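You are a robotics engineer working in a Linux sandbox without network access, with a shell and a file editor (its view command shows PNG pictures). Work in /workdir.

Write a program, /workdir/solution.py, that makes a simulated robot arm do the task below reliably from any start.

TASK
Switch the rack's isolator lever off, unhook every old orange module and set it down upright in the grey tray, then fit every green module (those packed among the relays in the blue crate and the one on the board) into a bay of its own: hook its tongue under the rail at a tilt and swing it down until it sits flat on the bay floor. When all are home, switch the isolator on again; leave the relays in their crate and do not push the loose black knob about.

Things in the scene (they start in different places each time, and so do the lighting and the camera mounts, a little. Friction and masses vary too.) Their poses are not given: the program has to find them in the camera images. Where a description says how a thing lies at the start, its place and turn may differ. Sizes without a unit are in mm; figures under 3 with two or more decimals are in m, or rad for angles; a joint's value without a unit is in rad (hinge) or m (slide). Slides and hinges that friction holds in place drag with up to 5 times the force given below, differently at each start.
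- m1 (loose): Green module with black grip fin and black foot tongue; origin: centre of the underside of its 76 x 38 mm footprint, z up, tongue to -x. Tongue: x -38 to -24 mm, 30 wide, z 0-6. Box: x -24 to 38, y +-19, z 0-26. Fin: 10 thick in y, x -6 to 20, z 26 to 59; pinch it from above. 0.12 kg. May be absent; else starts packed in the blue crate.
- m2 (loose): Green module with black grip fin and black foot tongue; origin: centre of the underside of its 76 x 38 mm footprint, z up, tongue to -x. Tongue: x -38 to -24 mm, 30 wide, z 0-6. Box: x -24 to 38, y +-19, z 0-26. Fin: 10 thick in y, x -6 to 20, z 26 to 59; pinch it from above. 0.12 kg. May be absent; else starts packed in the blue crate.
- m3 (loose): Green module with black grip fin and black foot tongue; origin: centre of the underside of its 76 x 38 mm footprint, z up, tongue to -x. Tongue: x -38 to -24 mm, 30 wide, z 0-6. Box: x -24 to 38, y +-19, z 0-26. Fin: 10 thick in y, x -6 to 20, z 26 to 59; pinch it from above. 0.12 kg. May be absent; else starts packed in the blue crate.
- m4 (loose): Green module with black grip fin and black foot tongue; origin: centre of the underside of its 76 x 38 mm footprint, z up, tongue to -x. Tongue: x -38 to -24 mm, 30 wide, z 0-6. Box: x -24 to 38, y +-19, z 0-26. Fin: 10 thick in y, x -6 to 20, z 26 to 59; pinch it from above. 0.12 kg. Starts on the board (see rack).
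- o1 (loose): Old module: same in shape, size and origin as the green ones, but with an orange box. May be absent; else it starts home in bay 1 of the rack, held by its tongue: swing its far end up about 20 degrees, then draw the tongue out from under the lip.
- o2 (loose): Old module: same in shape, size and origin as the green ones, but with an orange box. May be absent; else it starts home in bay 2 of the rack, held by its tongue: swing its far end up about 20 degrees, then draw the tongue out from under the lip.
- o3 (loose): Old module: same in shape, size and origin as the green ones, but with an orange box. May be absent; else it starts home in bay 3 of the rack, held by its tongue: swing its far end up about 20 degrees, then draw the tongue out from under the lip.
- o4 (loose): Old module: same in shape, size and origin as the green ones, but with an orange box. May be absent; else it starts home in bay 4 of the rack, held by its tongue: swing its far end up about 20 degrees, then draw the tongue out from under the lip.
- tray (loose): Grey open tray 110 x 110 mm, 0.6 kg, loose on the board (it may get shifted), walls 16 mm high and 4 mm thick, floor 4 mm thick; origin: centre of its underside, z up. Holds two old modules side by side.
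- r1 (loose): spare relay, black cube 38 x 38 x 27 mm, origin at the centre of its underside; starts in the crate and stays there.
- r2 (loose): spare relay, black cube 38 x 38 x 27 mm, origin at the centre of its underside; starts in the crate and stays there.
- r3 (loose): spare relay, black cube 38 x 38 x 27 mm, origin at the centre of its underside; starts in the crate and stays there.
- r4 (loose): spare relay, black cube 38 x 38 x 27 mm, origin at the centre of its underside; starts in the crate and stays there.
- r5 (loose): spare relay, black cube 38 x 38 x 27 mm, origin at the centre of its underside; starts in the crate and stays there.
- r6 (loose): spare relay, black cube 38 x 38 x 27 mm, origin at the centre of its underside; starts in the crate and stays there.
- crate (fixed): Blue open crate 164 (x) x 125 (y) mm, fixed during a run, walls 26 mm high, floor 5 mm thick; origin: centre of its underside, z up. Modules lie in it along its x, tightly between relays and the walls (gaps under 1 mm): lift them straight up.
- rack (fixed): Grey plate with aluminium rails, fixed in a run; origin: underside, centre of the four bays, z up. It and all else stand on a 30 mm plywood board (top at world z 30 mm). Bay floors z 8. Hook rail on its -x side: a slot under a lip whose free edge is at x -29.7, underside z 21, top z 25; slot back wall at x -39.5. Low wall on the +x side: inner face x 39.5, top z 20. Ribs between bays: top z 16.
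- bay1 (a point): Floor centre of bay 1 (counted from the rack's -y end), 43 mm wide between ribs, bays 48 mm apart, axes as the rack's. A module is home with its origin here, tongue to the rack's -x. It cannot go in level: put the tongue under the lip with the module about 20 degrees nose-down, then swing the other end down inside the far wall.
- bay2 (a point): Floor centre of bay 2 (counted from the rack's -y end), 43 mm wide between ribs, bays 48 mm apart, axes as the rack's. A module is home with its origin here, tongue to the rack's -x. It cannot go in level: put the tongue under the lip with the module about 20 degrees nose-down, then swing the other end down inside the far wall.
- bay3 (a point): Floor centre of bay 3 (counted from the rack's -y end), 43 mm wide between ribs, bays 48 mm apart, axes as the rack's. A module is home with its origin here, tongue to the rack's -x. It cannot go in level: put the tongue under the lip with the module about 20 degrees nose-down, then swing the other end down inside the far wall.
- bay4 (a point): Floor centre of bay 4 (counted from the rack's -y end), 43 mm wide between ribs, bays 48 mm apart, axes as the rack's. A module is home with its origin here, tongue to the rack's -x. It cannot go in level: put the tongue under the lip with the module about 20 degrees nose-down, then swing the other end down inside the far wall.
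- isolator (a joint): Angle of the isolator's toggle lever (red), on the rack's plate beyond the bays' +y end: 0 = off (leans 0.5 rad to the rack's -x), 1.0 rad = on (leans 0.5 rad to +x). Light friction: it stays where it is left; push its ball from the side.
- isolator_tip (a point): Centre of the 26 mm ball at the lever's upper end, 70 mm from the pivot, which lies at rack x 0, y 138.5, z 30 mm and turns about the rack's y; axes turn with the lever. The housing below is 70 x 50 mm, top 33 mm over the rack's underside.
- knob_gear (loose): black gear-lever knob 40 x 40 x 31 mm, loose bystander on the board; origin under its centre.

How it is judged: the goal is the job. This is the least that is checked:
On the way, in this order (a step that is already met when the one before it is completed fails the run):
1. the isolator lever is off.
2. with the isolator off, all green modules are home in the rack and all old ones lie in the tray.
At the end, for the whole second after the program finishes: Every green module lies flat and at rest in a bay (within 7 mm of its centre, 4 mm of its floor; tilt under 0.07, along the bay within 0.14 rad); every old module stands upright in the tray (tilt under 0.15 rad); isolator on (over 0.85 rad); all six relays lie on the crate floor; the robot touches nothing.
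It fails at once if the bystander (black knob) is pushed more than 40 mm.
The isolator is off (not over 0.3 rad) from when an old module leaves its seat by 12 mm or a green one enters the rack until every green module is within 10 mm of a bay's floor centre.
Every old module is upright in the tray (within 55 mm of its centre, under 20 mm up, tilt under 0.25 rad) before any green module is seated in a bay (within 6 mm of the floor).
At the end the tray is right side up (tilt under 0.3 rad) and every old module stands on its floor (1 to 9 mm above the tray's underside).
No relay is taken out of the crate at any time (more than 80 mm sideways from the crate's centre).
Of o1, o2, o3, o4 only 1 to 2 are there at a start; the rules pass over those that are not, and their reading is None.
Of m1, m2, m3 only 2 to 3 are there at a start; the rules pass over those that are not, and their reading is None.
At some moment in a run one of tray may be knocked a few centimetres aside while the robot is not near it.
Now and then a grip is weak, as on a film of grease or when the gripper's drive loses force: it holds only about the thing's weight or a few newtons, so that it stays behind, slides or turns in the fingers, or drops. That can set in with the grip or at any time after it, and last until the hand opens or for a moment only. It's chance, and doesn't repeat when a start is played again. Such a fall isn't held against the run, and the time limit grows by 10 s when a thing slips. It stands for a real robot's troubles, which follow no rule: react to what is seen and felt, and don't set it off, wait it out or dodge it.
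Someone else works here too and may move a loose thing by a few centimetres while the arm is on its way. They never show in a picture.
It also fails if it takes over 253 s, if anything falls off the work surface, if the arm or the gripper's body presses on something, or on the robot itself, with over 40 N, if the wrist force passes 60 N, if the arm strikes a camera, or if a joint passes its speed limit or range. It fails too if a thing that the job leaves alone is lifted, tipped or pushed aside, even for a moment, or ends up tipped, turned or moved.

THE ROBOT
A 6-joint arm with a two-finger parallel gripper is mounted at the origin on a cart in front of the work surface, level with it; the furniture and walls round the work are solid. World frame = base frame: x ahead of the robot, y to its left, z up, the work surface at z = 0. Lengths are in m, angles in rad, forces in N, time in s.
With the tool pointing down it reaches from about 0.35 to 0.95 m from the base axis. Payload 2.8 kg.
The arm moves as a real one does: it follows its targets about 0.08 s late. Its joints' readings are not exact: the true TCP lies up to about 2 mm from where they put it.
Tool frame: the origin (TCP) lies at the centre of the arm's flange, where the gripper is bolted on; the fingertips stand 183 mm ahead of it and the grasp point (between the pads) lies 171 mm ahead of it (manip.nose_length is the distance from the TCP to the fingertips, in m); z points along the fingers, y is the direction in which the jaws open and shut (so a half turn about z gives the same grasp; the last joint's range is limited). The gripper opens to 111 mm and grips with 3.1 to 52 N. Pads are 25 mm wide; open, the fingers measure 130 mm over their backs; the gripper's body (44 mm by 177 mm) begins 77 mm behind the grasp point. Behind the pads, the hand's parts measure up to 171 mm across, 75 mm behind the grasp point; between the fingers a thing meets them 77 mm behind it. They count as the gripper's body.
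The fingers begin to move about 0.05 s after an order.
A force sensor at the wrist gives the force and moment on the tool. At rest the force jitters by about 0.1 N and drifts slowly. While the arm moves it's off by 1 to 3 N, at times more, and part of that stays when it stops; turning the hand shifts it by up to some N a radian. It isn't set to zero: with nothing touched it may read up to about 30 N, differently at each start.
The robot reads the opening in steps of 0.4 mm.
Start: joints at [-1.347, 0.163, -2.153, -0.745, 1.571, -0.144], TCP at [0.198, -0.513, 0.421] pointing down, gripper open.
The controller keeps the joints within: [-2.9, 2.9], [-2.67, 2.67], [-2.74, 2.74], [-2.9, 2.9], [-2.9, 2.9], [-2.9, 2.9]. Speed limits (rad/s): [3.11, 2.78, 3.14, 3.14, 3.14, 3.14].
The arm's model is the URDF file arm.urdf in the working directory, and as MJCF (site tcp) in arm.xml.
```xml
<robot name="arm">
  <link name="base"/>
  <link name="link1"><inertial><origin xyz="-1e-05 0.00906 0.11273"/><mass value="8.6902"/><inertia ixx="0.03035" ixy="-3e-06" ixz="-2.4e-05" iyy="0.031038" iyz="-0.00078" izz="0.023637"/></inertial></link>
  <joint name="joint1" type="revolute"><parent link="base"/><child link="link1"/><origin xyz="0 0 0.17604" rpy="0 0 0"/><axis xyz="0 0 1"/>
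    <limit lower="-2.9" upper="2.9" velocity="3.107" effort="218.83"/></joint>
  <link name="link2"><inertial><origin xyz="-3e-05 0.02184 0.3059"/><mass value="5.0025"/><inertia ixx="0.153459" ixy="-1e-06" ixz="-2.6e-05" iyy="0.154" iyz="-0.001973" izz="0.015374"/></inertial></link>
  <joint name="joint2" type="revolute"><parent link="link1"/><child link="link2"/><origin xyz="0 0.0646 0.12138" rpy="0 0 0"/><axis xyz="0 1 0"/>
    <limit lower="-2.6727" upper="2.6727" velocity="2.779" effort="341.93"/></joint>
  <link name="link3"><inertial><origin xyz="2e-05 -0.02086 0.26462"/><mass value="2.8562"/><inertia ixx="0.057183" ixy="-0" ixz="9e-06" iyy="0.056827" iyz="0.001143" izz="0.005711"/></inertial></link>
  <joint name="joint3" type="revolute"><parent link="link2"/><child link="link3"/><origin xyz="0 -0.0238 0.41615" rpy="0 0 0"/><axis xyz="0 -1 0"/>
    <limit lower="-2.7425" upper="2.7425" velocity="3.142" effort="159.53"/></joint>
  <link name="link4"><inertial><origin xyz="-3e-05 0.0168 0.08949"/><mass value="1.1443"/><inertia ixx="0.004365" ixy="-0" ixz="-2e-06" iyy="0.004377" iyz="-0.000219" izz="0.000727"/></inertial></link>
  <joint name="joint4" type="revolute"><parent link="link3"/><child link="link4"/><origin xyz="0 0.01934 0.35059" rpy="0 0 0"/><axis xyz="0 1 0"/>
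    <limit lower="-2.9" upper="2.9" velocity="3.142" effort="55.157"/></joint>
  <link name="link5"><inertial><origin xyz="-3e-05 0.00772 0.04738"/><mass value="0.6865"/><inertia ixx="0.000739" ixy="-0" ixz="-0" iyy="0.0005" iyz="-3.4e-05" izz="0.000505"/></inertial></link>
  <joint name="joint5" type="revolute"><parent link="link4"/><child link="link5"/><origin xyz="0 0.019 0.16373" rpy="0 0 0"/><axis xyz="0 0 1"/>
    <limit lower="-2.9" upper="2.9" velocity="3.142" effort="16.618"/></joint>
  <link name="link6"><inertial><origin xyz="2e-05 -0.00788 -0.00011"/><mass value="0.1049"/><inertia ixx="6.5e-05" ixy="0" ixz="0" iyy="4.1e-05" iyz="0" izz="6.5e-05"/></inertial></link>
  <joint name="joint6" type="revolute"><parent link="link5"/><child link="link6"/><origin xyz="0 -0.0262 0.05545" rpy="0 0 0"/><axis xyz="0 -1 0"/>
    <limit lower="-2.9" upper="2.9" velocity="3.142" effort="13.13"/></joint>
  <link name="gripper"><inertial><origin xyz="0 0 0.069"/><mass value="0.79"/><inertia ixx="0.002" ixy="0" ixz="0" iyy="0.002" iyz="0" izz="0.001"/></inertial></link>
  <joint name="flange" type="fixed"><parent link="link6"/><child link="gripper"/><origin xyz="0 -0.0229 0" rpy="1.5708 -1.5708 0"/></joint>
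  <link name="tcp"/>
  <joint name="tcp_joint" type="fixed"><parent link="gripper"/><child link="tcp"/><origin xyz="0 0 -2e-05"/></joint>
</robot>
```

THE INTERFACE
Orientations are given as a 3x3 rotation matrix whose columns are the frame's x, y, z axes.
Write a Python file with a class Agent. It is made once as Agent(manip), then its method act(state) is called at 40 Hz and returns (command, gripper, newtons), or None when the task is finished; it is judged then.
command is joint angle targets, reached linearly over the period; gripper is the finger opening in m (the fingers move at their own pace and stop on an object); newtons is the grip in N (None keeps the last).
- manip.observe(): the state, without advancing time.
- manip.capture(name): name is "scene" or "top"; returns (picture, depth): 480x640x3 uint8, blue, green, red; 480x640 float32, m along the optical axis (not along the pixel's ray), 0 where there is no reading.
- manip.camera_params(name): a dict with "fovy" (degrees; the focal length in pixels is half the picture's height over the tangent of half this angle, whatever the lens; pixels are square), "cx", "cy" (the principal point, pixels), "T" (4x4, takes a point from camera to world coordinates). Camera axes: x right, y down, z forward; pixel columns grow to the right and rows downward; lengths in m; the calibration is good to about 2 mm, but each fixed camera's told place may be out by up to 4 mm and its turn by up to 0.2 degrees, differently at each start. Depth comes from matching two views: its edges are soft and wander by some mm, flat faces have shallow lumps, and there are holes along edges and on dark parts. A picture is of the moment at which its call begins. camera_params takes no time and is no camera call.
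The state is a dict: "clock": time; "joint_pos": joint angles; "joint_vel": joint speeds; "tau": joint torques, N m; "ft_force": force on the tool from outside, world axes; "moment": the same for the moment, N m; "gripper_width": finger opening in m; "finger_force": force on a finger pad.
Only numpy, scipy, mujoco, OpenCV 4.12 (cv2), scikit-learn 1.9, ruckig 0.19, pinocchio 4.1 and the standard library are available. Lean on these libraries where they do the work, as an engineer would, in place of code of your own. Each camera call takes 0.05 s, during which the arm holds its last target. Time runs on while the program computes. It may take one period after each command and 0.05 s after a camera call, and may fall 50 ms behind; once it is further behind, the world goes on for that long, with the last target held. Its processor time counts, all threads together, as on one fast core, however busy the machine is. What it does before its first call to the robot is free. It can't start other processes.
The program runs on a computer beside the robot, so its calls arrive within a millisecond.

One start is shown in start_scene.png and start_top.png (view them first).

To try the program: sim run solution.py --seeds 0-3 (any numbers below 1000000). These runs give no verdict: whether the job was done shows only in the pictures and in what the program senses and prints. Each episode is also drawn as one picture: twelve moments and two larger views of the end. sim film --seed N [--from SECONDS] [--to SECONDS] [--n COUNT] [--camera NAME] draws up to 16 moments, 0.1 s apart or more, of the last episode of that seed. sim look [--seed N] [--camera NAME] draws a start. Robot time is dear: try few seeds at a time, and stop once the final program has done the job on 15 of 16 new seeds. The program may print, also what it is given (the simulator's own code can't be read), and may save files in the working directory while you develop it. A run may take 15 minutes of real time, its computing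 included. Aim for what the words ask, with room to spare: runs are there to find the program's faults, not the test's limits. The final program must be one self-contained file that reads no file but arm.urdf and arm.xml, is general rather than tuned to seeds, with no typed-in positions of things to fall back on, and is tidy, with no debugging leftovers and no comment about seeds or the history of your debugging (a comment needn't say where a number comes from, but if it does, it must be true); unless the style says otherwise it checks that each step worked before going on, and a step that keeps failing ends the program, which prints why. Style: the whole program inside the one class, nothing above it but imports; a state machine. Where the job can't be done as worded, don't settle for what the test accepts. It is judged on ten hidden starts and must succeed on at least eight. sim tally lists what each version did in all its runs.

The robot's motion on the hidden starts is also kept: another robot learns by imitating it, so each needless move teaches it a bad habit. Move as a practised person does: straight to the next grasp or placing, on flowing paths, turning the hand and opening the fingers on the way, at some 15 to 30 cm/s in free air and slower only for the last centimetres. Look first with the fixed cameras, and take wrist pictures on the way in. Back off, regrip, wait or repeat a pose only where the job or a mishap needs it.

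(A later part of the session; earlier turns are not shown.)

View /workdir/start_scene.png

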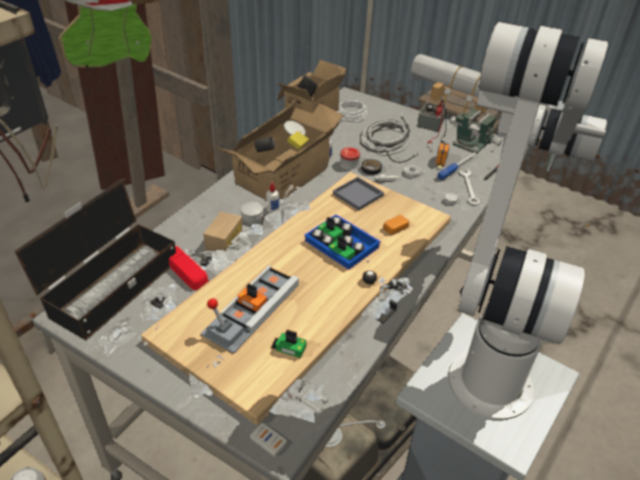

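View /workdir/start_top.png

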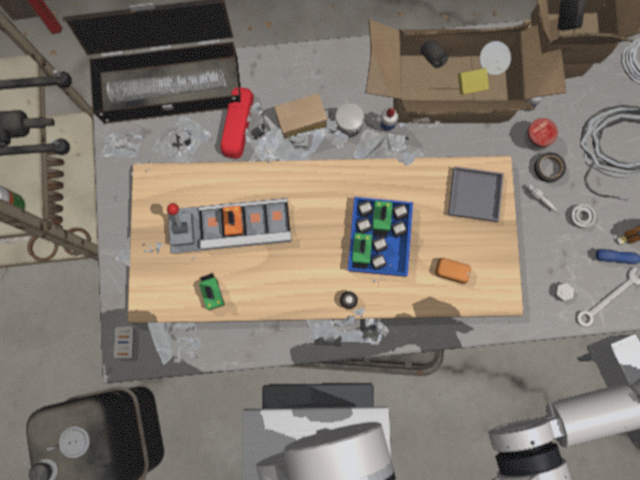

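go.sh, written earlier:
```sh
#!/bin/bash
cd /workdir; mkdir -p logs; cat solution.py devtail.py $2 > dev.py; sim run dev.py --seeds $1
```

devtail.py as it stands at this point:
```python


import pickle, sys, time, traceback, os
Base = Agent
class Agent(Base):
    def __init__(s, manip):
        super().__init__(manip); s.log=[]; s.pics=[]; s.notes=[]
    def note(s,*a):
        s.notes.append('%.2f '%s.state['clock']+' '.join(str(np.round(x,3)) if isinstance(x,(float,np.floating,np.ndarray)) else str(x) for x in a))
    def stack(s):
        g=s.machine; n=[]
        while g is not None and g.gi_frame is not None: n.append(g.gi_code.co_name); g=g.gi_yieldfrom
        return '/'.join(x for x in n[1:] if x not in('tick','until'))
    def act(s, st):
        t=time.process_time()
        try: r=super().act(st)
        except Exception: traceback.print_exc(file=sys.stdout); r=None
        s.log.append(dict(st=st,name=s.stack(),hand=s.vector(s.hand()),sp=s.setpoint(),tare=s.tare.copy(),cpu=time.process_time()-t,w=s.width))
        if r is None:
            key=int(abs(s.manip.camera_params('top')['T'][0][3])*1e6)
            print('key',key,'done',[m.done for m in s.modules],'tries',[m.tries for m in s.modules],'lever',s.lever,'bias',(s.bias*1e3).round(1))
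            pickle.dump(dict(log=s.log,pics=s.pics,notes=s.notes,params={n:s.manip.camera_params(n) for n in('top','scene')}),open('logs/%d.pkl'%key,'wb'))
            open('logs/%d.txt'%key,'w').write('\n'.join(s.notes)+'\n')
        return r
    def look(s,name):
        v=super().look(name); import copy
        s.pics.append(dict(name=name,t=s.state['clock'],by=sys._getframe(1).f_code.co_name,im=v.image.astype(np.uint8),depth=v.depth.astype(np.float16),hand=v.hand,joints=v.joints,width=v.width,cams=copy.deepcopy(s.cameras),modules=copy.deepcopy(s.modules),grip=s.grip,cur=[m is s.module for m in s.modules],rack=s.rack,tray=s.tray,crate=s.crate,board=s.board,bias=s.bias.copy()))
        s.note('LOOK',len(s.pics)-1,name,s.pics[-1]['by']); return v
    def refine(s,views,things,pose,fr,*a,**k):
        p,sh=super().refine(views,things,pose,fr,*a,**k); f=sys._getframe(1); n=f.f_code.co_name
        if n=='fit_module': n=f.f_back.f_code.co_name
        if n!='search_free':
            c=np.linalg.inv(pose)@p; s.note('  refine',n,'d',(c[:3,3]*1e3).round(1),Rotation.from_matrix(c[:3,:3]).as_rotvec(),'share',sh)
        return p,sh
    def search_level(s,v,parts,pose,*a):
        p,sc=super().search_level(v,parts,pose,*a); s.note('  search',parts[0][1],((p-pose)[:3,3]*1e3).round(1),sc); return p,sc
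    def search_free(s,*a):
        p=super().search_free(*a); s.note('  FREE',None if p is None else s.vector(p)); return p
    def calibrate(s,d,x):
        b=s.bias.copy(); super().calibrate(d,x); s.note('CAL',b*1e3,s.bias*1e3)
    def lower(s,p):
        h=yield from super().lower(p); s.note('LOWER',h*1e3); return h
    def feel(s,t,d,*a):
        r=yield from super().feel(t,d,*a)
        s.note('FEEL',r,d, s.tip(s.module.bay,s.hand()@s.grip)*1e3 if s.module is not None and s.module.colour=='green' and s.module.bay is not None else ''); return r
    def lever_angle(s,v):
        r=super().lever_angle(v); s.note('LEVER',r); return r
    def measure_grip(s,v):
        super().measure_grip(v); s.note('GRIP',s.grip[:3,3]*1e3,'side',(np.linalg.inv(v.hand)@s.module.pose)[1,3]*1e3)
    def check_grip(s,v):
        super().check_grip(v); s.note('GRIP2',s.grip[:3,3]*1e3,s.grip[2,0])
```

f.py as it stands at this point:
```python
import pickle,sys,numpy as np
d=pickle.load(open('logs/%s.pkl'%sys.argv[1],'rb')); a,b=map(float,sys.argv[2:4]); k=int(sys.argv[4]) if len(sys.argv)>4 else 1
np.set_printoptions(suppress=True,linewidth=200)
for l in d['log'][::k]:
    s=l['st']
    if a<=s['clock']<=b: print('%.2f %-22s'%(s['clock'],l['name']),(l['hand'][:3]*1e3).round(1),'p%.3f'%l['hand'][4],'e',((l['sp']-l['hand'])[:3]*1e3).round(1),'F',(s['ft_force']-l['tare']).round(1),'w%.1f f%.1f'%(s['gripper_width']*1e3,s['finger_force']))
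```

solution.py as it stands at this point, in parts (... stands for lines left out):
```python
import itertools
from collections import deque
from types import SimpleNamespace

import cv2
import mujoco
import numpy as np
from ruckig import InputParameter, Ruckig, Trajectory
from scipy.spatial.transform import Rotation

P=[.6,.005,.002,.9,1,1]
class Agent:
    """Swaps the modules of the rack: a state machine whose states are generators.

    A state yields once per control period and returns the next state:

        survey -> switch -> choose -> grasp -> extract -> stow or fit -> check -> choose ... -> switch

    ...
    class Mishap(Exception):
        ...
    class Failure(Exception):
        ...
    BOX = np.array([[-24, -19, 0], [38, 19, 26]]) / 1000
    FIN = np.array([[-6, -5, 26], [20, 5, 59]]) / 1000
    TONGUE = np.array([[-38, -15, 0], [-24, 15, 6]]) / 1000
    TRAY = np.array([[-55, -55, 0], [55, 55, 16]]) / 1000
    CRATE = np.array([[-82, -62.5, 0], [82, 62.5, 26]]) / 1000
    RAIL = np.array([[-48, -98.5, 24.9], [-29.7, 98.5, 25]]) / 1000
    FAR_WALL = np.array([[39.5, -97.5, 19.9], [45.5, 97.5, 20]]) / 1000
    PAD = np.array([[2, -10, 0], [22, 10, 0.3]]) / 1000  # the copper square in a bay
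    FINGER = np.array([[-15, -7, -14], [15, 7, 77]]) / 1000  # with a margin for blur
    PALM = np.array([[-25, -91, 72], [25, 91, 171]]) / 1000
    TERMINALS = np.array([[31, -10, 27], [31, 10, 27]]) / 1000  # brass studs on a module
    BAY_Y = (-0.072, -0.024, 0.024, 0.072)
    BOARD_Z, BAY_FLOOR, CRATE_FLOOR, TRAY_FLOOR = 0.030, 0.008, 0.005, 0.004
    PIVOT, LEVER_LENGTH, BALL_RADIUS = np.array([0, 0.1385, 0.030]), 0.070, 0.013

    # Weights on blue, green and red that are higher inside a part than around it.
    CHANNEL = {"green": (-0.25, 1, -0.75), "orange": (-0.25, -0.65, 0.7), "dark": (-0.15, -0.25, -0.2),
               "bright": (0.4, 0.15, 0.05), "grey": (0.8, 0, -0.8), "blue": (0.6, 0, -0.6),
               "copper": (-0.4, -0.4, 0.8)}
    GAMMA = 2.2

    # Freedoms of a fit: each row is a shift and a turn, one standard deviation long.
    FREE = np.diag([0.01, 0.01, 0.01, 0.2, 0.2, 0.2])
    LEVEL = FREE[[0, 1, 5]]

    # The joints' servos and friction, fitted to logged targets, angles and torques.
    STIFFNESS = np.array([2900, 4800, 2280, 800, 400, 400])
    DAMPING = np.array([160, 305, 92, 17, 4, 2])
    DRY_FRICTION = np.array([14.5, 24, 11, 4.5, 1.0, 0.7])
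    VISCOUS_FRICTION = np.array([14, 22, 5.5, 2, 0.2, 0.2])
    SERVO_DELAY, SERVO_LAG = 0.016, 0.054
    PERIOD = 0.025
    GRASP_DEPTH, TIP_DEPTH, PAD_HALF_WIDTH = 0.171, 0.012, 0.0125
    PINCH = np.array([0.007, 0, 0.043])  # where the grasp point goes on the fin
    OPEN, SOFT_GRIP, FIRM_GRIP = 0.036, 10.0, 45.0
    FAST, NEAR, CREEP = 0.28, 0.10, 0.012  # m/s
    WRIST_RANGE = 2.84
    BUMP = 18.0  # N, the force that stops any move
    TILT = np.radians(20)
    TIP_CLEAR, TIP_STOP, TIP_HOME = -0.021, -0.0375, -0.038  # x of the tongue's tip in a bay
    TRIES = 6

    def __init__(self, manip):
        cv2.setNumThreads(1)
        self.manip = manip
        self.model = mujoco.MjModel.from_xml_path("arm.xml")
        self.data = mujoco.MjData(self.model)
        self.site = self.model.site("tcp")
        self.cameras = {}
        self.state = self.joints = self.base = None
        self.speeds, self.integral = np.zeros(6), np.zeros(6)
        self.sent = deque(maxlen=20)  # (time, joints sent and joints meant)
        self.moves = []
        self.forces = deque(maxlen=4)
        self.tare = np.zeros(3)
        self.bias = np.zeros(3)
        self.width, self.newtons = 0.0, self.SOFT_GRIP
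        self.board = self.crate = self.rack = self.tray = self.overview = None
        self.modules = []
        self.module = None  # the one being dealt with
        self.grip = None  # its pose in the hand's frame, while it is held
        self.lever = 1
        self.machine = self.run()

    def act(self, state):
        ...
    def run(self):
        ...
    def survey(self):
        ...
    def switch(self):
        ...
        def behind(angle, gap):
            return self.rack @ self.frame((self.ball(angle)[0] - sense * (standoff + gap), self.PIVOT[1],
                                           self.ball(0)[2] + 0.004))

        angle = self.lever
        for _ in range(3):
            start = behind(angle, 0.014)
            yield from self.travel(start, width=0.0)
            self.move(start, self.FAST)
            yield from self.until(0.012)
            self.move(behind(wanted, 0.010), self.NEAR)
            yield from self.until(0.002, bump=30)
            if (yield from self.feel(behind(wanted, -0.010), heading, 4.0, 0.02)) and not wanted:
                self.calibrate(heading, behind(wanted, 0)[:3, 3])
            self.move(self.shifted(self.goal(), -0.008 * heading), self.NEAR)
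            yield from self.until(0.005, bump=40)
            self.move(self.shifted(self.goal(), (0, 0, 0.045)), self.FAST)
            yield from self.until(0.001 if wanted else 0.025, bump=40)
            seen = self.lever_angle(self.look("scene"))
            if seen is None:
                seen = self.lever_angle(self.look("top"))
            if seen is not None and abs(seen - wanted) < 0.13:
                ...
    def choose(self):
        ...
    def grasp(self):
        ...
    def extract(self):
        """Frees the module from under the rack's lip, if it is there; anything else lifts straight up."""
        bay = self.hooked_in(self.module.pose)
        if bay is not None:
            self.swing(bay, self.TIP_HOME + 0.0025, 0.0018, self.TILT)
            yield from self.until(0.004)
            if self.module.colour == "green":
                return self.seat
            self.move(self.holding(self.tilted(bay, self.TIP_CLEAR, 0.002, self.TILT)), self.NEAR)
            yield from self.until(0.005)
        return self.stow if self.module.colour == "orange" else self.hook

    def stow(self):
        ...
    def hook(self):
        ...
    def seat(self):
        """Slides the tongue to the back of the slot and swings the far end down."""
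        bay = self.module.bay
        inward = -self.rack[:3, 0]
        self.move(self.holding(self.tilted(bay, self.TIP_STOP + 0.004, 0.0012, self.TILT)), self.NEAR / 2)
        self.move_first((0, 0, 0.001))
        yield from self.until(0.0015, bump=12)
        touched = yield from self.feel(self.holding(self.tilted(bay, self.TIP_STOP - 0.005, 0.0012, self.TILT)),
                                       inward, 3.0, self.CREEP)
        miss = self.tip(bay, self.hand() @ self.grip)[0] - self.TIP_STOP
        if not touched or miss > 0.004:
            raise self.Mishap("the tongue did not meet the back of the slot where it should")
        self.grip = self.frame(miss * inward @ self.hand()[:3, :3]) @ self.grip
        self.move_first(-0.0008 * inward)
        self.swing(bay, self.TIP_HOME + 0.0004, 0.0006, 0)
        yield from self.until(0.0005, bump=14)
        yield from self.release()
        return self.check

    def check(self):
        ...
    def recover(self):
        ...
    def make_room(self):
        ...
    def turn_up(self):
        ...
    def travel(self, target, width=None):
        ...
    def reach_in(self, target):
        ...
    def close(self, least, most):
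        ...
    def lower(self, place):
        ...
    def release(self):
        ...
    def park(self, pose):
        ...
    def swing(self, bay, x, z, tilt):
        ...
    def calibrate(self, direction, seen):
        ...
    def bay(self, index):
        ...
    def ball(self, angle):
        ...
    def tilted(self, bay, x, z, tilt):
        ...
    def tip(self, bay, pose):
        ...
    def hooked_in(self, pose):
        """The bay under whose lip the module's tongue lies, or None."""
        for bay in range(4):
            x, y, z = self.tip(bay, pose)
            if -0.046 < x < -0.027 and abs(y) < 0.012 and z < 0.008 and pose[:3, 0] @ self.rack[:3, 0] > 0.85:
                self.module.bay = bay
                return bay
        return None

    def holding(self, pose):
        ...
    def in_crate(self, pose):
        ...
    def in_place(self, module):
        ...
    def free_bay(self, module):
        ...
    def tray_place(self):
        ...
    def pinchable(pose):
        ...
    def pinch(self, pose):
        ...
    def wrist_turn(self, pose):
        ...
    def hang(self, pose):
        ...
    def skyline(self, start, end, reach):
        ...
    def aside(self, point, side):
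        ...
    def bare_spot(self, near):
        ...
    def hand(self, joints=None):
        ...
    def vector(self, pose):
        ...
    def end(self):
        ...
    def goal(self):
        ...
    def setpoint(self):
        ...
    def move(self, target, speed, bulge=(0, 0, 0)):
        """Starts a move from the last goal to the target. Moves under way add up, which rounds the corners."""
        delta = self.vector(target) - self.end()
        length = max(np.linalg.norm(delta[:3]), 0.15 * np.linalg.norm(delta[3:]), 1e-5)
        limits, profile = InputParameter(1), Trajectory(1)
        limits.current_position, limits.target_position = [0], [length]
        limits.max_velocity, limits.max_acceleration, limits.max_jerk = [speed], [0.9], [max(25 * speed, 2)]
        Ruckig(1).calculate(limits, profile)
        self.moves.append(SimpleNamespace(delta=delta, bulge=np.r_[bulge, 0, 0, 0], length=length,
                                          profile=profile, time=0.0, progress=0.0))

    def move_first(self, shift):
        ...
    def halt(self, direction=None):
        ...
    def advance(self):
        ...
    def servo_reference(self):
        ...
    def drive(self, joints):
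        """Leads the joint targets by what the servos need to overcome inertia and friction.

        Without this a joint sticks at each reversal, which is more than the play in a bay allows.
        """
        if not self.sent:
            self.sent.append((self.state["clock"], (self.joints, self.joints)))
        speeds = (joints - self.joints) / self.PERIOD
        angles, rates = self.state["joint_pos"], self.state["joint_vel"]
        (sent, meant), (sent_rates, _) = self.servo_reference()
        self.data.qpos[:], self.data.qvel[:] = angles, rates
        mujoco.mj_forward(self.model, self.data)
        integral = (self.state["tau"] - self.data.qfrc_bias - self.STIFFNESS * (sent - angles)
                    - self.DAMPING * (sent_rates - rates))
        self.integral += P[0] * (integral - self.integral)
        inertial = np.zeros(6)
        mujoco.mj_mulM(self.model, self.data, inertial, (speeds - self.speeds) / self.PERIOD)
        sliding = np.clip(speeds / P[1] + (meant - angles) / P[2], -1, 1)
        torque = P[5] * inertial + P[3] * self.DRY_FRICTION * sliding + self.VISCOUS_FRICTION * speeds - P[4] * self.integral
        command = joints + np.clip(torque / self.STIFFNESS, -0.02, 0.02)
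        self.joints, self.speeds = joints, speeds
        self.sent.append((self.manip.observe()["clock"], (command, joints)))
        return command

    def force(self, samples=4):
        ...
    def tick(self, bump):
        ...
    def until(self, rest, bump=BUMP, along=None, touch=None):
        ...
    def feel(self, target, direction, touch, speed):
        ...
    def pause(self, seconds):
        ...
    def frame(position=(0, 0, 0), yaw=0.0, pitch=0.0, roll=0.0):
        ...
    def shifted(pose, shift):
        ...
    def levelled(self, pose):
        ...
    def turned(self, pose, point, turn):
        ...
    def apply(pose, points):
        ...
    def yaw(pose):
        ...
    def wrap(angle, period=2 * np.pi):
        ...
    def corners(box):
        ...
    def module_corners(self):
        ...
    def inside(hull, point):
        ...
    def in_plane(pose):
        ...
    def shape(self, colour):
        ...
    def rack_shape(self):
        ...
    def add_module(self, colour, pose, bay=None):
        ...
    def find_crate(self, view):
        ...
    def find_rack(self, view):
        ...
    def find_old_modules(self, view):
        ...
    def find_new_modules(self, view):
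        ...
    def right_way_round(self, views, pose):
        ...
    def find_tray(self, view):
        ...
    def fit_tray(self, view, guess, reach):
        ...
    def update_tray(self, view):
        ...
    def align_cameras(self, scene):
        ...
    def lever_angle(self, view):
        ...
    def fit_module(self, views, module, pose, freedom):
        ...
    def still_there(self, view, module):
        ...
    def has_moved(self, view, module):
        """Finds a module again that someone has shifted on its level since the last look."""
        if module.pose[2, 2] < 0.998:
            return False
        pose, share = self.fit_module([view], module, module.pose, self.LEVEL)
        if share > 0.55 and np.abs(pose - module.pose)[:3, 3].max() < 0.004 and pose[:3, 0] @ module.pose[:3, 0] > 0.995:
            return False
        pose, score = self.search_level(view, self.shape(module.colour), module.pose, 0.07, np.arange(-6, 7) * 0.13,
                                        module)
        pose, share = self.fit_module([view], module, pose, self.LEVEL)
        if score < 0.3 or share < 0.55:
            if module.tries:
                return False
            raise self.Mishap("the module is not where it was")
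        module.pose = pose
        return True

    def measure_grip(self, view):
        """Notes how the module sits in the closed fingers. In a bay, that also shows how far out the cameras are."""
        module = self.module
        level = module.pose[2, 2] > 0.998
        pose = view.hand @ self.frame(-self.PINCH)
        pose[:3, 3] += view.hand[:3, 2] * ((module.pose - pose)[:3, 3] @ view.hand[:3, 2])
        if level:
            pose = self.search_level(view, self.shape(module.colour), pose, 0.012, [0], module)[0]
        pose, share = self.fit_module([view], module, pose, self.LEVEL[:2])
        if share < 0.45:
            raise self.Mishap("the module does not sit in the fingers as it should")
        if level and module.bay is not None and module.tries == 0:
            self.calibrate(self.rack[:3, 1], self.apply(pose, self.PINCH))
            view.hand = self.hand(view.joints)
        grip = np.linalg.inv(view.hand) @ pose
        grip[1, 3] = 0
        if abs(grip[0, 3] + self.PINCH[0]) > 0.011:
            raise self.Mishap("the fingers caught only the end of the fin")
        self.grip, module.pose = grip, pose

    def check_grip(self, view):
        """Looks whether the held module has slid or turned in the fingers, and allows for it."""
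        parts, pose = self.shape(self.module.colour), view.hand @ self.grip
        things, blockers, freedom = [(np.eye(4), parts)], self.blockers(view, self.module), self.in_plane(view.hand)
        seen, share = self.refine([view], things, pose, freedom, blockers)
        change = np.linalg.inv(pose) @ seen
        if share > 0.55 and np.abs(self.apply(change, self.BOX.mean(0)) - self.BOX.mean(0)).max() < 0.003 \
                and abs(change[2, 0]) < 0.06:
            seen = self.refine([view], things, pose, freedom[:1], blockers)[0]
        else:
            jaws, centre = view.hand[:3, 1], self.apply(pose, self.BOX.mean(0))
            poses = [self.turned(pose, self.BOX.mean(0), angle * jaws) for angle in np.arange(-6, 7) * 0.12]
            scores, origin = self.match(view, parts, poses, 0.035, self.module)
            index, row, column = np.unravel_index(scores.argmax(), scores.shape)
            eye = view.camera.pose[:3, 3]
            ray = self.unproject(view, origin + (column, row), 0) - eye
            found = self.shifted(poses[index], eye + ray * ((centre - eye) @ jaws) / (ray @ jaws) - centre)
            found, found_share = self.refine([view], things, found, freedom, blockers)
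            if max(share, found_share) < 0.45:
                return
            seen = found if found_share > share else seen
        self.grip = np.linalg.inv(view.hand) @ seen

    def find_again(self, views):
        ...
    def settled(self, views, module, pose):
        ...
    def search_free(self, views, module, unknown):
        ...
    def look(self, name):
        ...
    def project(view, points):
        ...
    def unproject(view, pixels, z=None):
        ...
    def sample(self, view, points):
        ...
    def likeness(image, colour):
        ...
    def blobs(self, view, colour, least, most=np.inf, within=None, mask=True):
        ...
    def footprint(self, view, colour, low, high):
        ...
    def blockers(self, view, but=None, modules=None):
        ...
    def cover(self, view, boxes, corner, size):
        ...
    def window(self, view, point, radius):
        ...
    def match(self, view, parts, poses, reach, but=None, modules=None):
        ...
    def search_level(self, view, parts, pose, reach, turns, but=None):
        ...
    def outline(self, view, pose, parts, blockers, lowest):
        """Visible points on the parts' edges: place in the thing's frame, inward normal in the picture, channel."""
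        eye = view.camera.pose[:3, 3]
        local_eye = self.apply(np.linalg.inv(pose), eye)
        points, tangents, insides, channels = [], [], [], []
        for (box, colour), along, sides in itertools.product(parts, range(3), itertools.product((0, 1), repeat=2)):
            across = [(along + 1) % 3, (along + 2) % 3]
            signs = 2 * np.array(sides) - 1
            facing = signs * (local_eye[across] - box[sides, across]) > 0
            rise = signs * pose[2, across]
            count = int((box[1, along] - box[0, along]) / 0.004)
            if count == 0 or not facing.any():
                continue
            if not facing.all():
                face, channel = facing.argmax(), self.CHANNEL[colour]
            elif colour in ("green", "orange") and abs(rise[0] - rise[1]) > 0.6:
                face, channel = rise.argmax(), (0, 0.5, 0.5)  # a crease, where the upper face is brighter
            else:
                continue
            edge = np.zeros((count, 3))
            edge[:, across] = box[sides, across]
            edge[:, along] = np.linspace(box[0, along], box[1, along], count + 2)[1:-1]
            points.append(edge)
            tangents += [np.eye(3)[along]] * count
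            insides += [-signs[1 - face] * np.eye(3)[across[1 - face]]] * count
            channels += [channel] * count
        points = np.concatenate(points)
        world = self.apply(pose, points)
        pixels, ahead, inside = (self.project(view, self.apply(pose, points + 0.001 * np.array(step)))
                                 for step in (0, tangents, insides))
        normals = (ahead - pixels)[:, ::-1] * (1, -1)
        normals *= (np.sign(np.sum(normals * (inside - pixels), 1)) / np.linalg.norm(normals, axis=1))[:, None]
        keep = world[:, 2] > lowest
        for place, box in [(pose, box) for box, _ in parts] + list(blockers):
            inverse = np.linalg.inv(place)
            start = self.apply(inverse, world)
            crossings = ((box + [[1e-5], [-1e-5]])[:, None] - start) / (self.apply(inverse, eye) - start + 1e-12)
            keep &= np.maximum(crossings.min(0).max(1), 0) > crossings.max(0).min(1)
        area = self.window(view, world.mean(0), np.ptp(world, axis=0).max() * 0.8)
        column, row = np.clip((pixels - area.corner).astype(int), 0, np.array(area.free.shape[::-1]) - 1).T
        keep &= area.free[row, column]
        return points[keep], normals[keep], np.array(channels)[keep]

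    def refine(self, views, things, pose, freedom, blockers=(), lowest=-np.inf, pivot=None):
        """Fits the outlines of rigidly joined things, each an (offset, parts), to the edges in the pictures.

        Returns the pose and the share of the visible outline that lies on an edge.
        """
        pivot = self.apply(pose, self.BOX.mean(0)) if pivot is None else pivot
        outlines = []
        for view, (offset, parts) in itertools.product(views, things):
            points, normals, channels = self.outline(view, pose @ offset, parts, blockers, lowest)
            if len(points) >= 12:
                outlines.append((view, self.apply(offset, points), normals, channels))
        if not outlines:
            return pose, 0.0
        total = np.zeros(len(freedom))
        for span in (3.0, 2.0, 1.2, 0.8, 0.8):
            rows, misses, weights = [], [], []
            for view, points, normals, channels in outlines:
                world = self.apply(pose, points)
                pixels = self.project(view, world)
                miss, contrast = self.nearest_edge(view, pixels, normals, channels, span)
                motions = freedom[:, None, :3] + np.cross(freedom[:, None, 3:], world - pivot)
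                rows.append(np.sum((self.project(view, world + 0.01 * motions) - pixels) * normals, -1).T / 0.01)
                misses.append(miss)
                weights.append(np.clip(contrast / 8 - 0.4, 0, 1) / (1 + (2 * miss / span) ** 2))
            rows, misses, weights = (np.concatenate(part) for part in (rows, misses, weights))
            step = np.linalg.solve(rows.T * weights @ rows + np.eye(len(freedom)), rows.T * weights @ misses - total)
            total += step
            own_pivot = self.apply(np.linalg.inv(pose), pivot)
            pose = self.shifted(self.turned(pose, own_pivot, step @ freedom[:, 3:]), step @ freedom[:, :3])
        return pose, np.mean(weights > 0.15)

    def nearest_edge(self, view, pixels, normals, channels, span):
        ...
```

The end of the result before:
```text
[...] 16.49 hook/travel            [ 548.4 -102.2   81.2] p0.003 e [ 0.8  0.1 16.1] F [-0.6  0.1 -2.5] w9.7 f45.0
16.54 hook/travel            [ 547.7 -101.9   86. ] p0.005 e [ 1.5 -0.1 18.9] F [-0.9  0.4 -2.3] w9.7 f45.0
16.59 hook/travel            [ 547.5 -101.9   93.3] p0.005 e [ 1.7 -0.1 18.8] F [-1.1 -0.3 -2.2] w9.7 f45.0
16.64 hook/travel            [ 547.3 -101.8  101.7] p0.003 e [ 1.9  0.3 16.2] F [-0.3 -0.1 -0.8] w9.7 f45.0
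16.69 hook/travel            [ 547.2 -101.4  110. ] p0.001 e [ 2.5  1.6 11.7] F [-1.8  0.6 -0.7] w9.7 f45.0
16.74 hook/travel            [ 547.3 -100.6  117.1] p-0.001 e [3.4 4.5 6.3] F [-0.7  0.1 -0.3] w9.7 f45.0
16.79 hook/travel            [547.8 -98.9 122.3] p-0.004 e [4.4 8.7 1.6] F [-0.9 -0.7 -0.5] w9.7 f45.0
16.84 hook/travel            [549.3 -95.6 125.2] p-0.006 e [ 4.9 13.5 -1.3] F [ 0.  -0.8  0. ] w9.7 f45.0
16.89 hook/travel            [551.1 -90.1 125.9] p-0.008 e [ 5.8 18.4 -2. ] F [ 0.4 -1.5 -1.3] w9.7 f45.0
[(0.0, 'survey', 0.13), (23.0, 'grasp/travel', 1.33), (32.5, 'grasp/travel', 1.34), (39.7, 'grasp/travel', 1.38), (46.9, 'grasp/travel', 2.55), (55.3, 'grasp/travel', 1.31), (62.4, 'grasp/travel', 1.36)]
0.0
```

```bash
cd /workdir; cat > ed.py <<'E'
import sys
def edit(pairs,f='solution.py'):
    s=open(f).read()
    for a,b in pairs:
        if s.count(a)!=1: print('MISMATCH',s.count(a),a[:70]); continue
        s=s.replace(a,b)
    open(f,'w').write(s)
def between(a,b,new,f='solution.py'):
    s=open(f).read(); i=s.index(a); j=s.index(b,i); open(f,'w').write(s[:i]+new+s[j:])
E
python - <<'E'
from ed import *
edit([("P=[.6,.005,.002,.9,1,1]\n","\n"),
("self.speeds, self.integral = np.zeros(6), np.zeros(6)","self.speeds = np.zeros(6)"),
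("        self.integral += P[0] * (integral - self.integral)\n",""),
("speeds / P[1] + (meant - angles) / P[2]","speeds / 0.004 + (meant - angles) / 0.0012"),
("P[5] * inertial + P[3] * self.DRY_FRICTION * sliding + self.VISCOUS_FRICTION * speeds - P[4] * self.integral","0.8 * (inertial - integral) + 0.95 * self.DRY_FRICTION * sliding + self.VISCOUS_FRICTION * speeds"),
("0.15 * np.linalg.norm(delta[3:])","np.linalg.norm(delta[3:] * (0.15, 0.24, 0.24))"),
("[speed], [0.9], [max(25 * speed, 2)]","[speed], [0.8], [max(20 * speed, 2)]"),
("-0.021, -0.0375, -0.038","-0.020, -0.0375, -0.038"),
('''        return pose, np.mean(weights > 0.15)''','''        rims = np.concatenate([np.any(channels != self.CREASE, 1) for *_, channels in outlines])
        return pose, np.sum(weights > 0.15) / max(np.sum(rims | (weights > 0.15)), 1)'''),
("rise.argmax(), (0, 0.5, 0.5)  # a crease, where the upper face is brighter","rise.argmax(), self.CREASE"),
("    GAMMA = 2.2","    CREASE = (0, 0.5, 0.5)  # between two faces the upper one is brighter, unless it lies in shadow\n    GAMMA = 2.2"),
('''            self.swing(bay, self.TIP_HOME + 0.0025, 0.0018, self.TILT)
''','''            x = self.tip(bay, self.goal() @ self.grip)[0]
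            self.swing(bay, max(x, self.TIP_HOME) + 0.002, 0.0018, self.TILT)
'''),
('''        self.move(self.holding(self.tilted(bay, self.TIP_STOP + 0.004, 0.0012, self.TILT)), self.NEAR / 2)
        self.move_first((0, 0, 0.001))
''','''        x = min(self.tip(bay, self.goal() @ self.grip)[0], self.TIP_STOP + 0.004)
        self.move(self.holding(self.tilted(bay, x, 0.0012, self.TILT)), self.NEAR / 2)
        self.move_first((0, 0, 0.0008))
'''),
("self.TIP_STOP - 0.005, 0.0012","self.TIP_STOP - 0.006, 0.0012"),
("miss > 0.004:","miss > 0.005:"),
("-0.046 < x < -0.027 and abs(y) < 0.012","-0.046 < x < -0.016 and abs(y) < 0.012"),
('"""The bay under whose lip the module\'s tongue lies, or None."""','"""The bay in which the module\'s tongue lies under the lip or just before it, or None."""'),
("heading, 4.0, 0.02)","heading, 4.0, 0.018)"),
("abs(seen - wanted) < 0.13","abs(seen - wanted) < 0.17"),
('''        if level:
            pose = self.search_level(view, self.shape(module.colour), pose, 0.012, [0], module)[0]
        pose, share = self.fit_module([view], module, pose, self.LEVEL[:2])
        if share < 0.45:
            raise self.Mishap("the module does not sit in the fingers as it should")
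        if level and module.bay is not None and module.tries == 0:
''','''        seen, share = self.fit_module([view], module, pose, self.LEVEL[:2])
        if share > 0.5 and level:
            pose = seen
        if share > 0.5 and level and module.bay is not None and module.tries == 0:
'''),
('''        pose, score = self.search_level(view, self.shape(module.colour), module.pose, 0.07, np.arange(-6, 7) * 0.13,
                                        module)
''','''        parts = self.shape(module.colour)
        if self.in_crate(module.pose):
            parts = [(np.maximum(self.BOX, (-1, -1, 0.019)), module.colour), parts[1]]
        pose, score = self.search_level(view, parts, module.pose, 0.07, np.arange(-6, 7) * 0.13, module)
'''),
("self.BOX.mean(0)) - self.BOX.mean(0)).max() < 0.003","self.BOX.mean(0)) - self.BOX.mean(0)).max() < 0.004"),
("and abs(change[2, 0]) < 0.06:\n            seen","and abs(change[2, 0]) < 0.07:\n            seen"),
])
edit([("st=st,name","st=st,cmd=None if r is None else r[0],meant=s.vector(s.hand(s.servo_reference()[0][1])),name")],'devtail.py')
edit([("(l['sp']-l['hand'])","(l['meant']-l['hand'])")],'f.py')
E
./go.sh 0-1;  cat logs/269854.txt logs/272104.txt | grep -v '^0.00'
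```

```text
seed 0: ran (55.83 s, 0.23 s of it while the program computed)
  peaks (forces smoothed over 0.04 s; joint_speed as a share of its limit): {'wrist_N': 14.47, 'joint_speed': 0.62}; upsets: ['tray knocked at 43.5 s']
  printed:
    key 269854 done [np.True_, True, True, True, True] tries [0, 0, 0, 0, 0] lever 1 bias [-4.3 -0.6  0. ]
seed 1: ran (54.34 s, 4.39 s of it while the program computed)
  peaks (forces smoothed over 0.04 s; joint_speed as a share of its limit): {'wrist_N': 31.93, 'joint_speed': 0.63}; upsets: ['tray knocked at 35.9 s']
  printed:
    41.0 s, seat: the hand met something.
    key 272104 done [np.True_, True, True, True] tries [0, 0, 0, 1] lever 1 bias [ 2.6 -4.   0. ]
seed 0 drawn, picture: /workdir/pics/film_18_0.png
seed 1 drawn, picture: /workdir/pics/film_18_1.png
2 run
5.83 FEEL True [-0.981  0.195 -0.   ] 
5.83 CAL [-4.627  0.563  0.   ] [-4.114  0.461  0.   ]
6.38 LOOK 2 scene switch
6.38 LEVER 0.03
7.10 LOOK 3 scene grasp
7.10   refine has_moved d [-0.4  0.6  0. ] [ 0.     0.    -0.012] share 0.889
8.70 LOOK 4 scene grasp
8.70   refine measure_grip d [-0.4  1.1  0. ] [-0. -0.  0.] share 0.792
8.70 CAL [-4.114  0.461  0.   ] [-4.325 -0.605  0.   ]
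8.70 GRIP [ -7.402   0.    -43.09 ] side 0.0
13.10 LOOK 5 scene stow
13.10   refine check_grip d [-2.3 -0.   2.6] [-0.    -0.034 -0.   ] share 0.606
13.10   refine check_grip d [-0.8  0.   0. ] [ 0. -0. -0.] share 0.543
13.10 GRIP2 [ -8.2    0.   -43.09] 0.0
13.18   search grey [-0.  0. -0.] 0.749
13.18   refine fit_tray d [-0.5  0.1  0. ] [0.    0.    0.143] share 0.929
14.62 FEEL True [ 0.  0. -1.] 
14.62 LOWER 0.011
15.05 LOOK 6 scene check
15.05   refine check d [-1.5 -0.4  0. ] [ 0.     0.    -0.047] share 0.842
15.12   search grey [-0.  0.  0.] 0.568
15.12   refine fit_tray d [-0.1 -0.1  0. ] [0.   0.   0.16] share 0.878
16.05 LOOK 7 scene grasp
16.05   refine has_moved d [0.1 0.6 0. ] [ 0.     0.    -0.062] share 0.7
17.25 LOOK 8 scene grasp
17.25   refine measure_grip d [-0.9 -0.2 -0. ] [-0.  0. -0.] share 0.952
17.25 GRIP [ -7.88    0.    -43.015] side -0.248
18.88 LOOK 9 scene hook
18.88   refine check_grip d [ 0.  -0.   3.7] [0.   0.02 0.  ] share 0.583
18.88   refine check_grip d [ 2.5 -0.  -0. ] [-0.  0. -0.] share 0.55
18.88 GRIP2 [ -5.342  -0.    -43.015] -0.0
20.45 FEEL True [ 0.  0. -1.] [-19.349  -0.127  -1.017]
20.45 LOWER -0.981
21.40 FEEL True [-0.981  0.195 -0.   ] [-38.018   0.169   1.369]
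23.73 LOOK 10 scene check
23.73   refine check d [-1.1 -0.   1.4] [ 0. -0. -0.] share 0.707
25.02 LOOK 11 scene grasp
25.02   refine has_moved d [-0.3  0.9  0. ] [ 0.    0.   -0.01] share 0.767
26.27 LOOK 12 scene grasp
26.27   refine measure_grip d [-0.9  0.1 -0. ] [ 0.  0. -0.] share 0.9
26.27 GRIP [ -7.912   0.    -42.985] side 0.114
27.80 LOOK 13 scene hook
27.80   refine check_grip d [1.3 0.  2.8] [-0.    -0.015 -0.   ] share 0.729
27.80   refine check_grip d [ 2.1  0.  -0. ] [-0.  0.  0.] share 0.678
27.80 GRIP2 [ -5.844   0.    -42.985] -0.0
29.38 FEEL True [ 0.  0. -1.] [-19.304  -0.378  -1.064]
29.38 LOWER -1.03
30.32 FEEL True [-0.981  0.195 -0.   ] [-38.098   0.17    1.317]
32.65 LOOK 14 scene check
32.65   refine check d [-1.6 -0.   1. ] [-0.     0.015  0.   ] share 0.725
34.02 LOOK 15 scene grasp
34.02   refine has_moved d [ 0.  -0.1  0. ] [ 0.     0.    -0.048] share 0.878
35.30 LOOK 16 scene grasp
35.30   refine measure_grip d [-1.2 -1.5  0. ] [ 0. -0.  0.] share 0.909
35.30 GRIP [ -8.181   0.    -42.961] side -1.487
36.88 LOOK 17 scene hook
36.88   refine check_grip d [ 2.1 -0.   2.6] [-0.    0.02 -0.  ] share 0.8
36.88   refine check_grip d [3.2 0.  0. ] [-0.  0.  0.] share 0.75
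36.88 GRIP2 [ -5.006   0.    -42.961] -0.0
38.42 FEEL True [ 0.  0. -1.] [-19.396  -0.313  -0.795]
38.42 LOWER -0.764
39.33 FEEL True [-0.981  0.195 -0.   ] [-3.7368e+01 -1.1000e-02  1.2170e+00]
41.65 LOOK 18 scene check
41.65   refine check d [-1.5 -0.   0.6] [ 0.     0.018 -0.   ] share 0.78
42.70 LOOK 19 scene grasp
42.70   refine has_moved d [ 0.6 -0.1  0. ] [ 0.     0.    -0.014] share 0.85
44.02 LOOK 20 scene grasp
44.02   refine measure_grip d [ 0.4 -0.6  0. ] [ 0. -0. -0.] share 0.952
44.02 GRIP [ -6.645   0.    -42.991] side -0.642
45.40 LOOK 21 scene hook
45.40   refine check_grip d [-1.2  0.   2.1] [-0.    -0.053  0.   ] share 0.597
45.40   refine check_grip d [-1.4  0.   0. ] [-0. -0.  0.] share 0.537
45.40 GRIP2 [ -8.093   0.    -42.991] -0.0
46.98 FEEL True [ 0.  0. -1.] [-19.588  -0.531  -1.29 ]
46.98 LOWER -1.275
47.98 FEEL True [-0.981  0.195 -0.   ] [-38.753   0.177   1.193]
50.30 LOOK 22 scene check
50.30   refine check d [-0.4  0.   1.2] [-0.    -0.011 -0.   ] share 0.61
50.30 LOOK 23 top check
50.30   search grey [ 11.5 -33.7   0. ] 0.582
50.30   refine fit_tray d [-0.4  0.1  0. ] [0.    0.    0.011] share 1.0
50.30   search orange [  4.6 -13.4  -0. ] 0.619
50.30   refine update_tray d [ 0.7 -0.7  0. ] [0.   0.   0.06] share 0.939
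53.58 FEEL True [ 0.981 -0.195  0.   ] 
54.35 LOOK 24 scene switch
54.35 LEVER 1.05
5.83 FEEL True [-0.984 -0.178 -0.   ] 
5.83 CAL [1.053 0.015 0.   ] [1.87  0.163 0.   ]
6.38 LOOK 2 scene switch
6.38 LEVER -0.03
7.25 LOOK 3 scene grasp
7.25   refine has_moved d [-0.3  0.1  0. ] [ 0.     0.    -0.006] share 0.908
8.93 LOOK 4 scene grasp
8.93   refine measure_grip d [-1.8  4.2  0. ] [ 0. -0. -0.] share 0.944
8.93 CAL [1.87  0.163 0.   ] [ 2.624 -4.009  0.   ]
8.93 GRIP [ -8.848   0.    -43.007] side -0.0
13.45 LOOK 5 scene stow
13.45   refine check_grip d [ 2.  -0.  -1.7] [0.    0.016 0.   ] share 0.986
13.45   refine check_grip d [2.3 0.  0. ] [-0.  0.  0.] share 0.986
13.45 GRIP2 [ -6.576   0.    -43.007] -0.0
13.53   search grey [-0.2  5.7  0. ] 0.774
13.53   refine fit_tray d [-2.1 -5.  -0. ] [ 0.     0.    -0.003] share 0.957
15.03 FEEL True [ 0.  0. -1.] 
15.03 LOWER -0.56
15.45 LOOK 6 scene check
15.45   refine check d [0.1 2.5 0. ] [ 0.     0.    -0.022] share 1.0
15.53   search grey [ 0.2 -5.8  0. ] 0.562
15.53   refine fit_tray d [2.5 4.5 0. ] [0.    0.    0.002] share 1.0
16.62 LOOK 7 scene grasp
16.62   refine has_moved d [0.4 0.3 0. ] [ 0.     0.    -0.057] share 0.836
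17.82 LOOK 8 scene grasp
17.82   refine measure_grip d [ 0.1 -0.5  0. ] [-0.  0. -0.] share 0.824
17.82 GRIP [ -6.923   0.    -43.01 ] side -0.548
19.38 LOOK 9 scene hook
19.38   refine check_grip d [ 0.2 -0.   2.1] [-0.    -0.013  0.   ] share 0.833
19.38   refine check_grip d [0.8 0.  0. ] [0. 0. 0.] share 0.931
19.38 GRIP2 [ -6.089   0.    -43.01 ] 0.0
20.93 FEEL True [ 0.  0. -1.] [-19.457   0.135  -0.69 ]
20.93 LOWER -0.649
21.85 FEEL True [-0.984 -0.178 -0.   ] [-3.7607e+01  1.0000e-02  1.3610e+00]
24.18 LOOK 10 scene check
24.18   refine check d [0.7 0.  0.9] [ 0.    -0.022  0.   ] share 1.0
25.57 LOOK 11 scene grasp
25.57   refine has_moved d [-0.6 -0.3  0. ] [ 0.     0.    -0.048] share 0.962
26.82 LOOK 12 scene grasp
26.82   refine measure_grip d [-0.4 -0.3 -0. ] [ 0. -0.  0.] share 0.833
26.82 GRIP [ -7.409   0.    -43.003] side -0.348
28.45 LOOK 13 scene hook
28.45   refine check_grip d [ 0.8  0.  -3.9] [-0.    -0.039 -0.   ] share 0.841
28.45   refine check_grip d [-1.2  0.   0. ] [ 0.  0. -0.] share 0.533
28.45 GRIP2 [ -8.643   0.    -43.003] 0.0
29.65 FEEL True [ 0.  0. -1.] [-19.263   0.436   3.707]
29.65 LOWER 3.77
30.82 FEEL True [-0.984 -0.178 -0.   ] [-40.947  -0.254   0.926]
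33.15 LOOK 14 scene check
33.15   refine check d [ 0.1  0.  -0.2] [-0.     0.006  0.   ] share 1.0
34.10 LOOK 15 scene grasp
34.10   refine has_moved d [ 0.4 -0.3  0. ] [0.   0.   0.03] share 0.965
35.40 LOOK 16 scene grasp
35.40   refine measure_grip d [-5.   0.2 -0. ] [ 0. -0. -0.] share 0.875
35.40 GRIP [-12.001   0.    -43.011] side 0.219
36.75 LOOK 17 scene hook
36.75   refine check_grip d [5.2 0.  1. ] [ 0.    -0.075  0.   ] share 0.613
36.75   refine check_grip d [ 4.5  0.  -6.9] [ 0.    -0.067 -0.   ] share 0.316
36.75 GRIP2 [ -6.763  -0.    -42.035] 0.075
38.35 FEEL True [ 0.  0. -1.] [-19.428  -0.256  -2.024]
38.35 LOWER -1.988
39.27 FEEL True [-0.984 -0.178 -0.   ] [-37.491  -0.401   1.289]
42.23 LOOK 18 scene recover
43.85 LOOK 19 top recover
43.85 LOOK 20 scene recover
43.85   refine find_again d [11.7 -0.9 -7.4] [ 0.319 -0.148  0.277] share 0.369
43.85   refine find_again d [-0.  -0.1 -0.4] [0.011 0.009 0.003] share 0.874
43.85   refine find_again d [-1.1 -0.4 -1.7] [0.003 0.034 0.007] share 0.853
43.85   refine find_again d [-3.2 -0.8 -2.6] [-0.034  0.054 -0.026] share 0.87
43.85   search grey [-18.3 -25.3   0. ] 0.606
43.85   refine fit_tray d [-0.1  1.7  0. ] [0.    0.    0.004] share 0.928
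43.85   search orange [ -6.9 -12.7  -0. ] 0.62
43.85   refine update_tray d [1.6 2.5 0. ] [0.    0.    0.033] share 1.0
43.85   FREE [ 0.492 -0.348  0.033  0.489 -0.005 -0.021]
43.85   refine settled d [-0.2  1.2  0. ] [0.    0.    0.007] share 0.994
43.85   FREE [ 0.54   0.186  0.038  0.163  0.012 -0.017]
43.85   refine settled d [0.5 0.5 0. ] [ 0.     0.    -0.003] share 0.862
52.08 FEEL True [0.984 0.178 0.   ] 
52.86 LOOK 21 scene switch
52.86 LEVER 1.01
```

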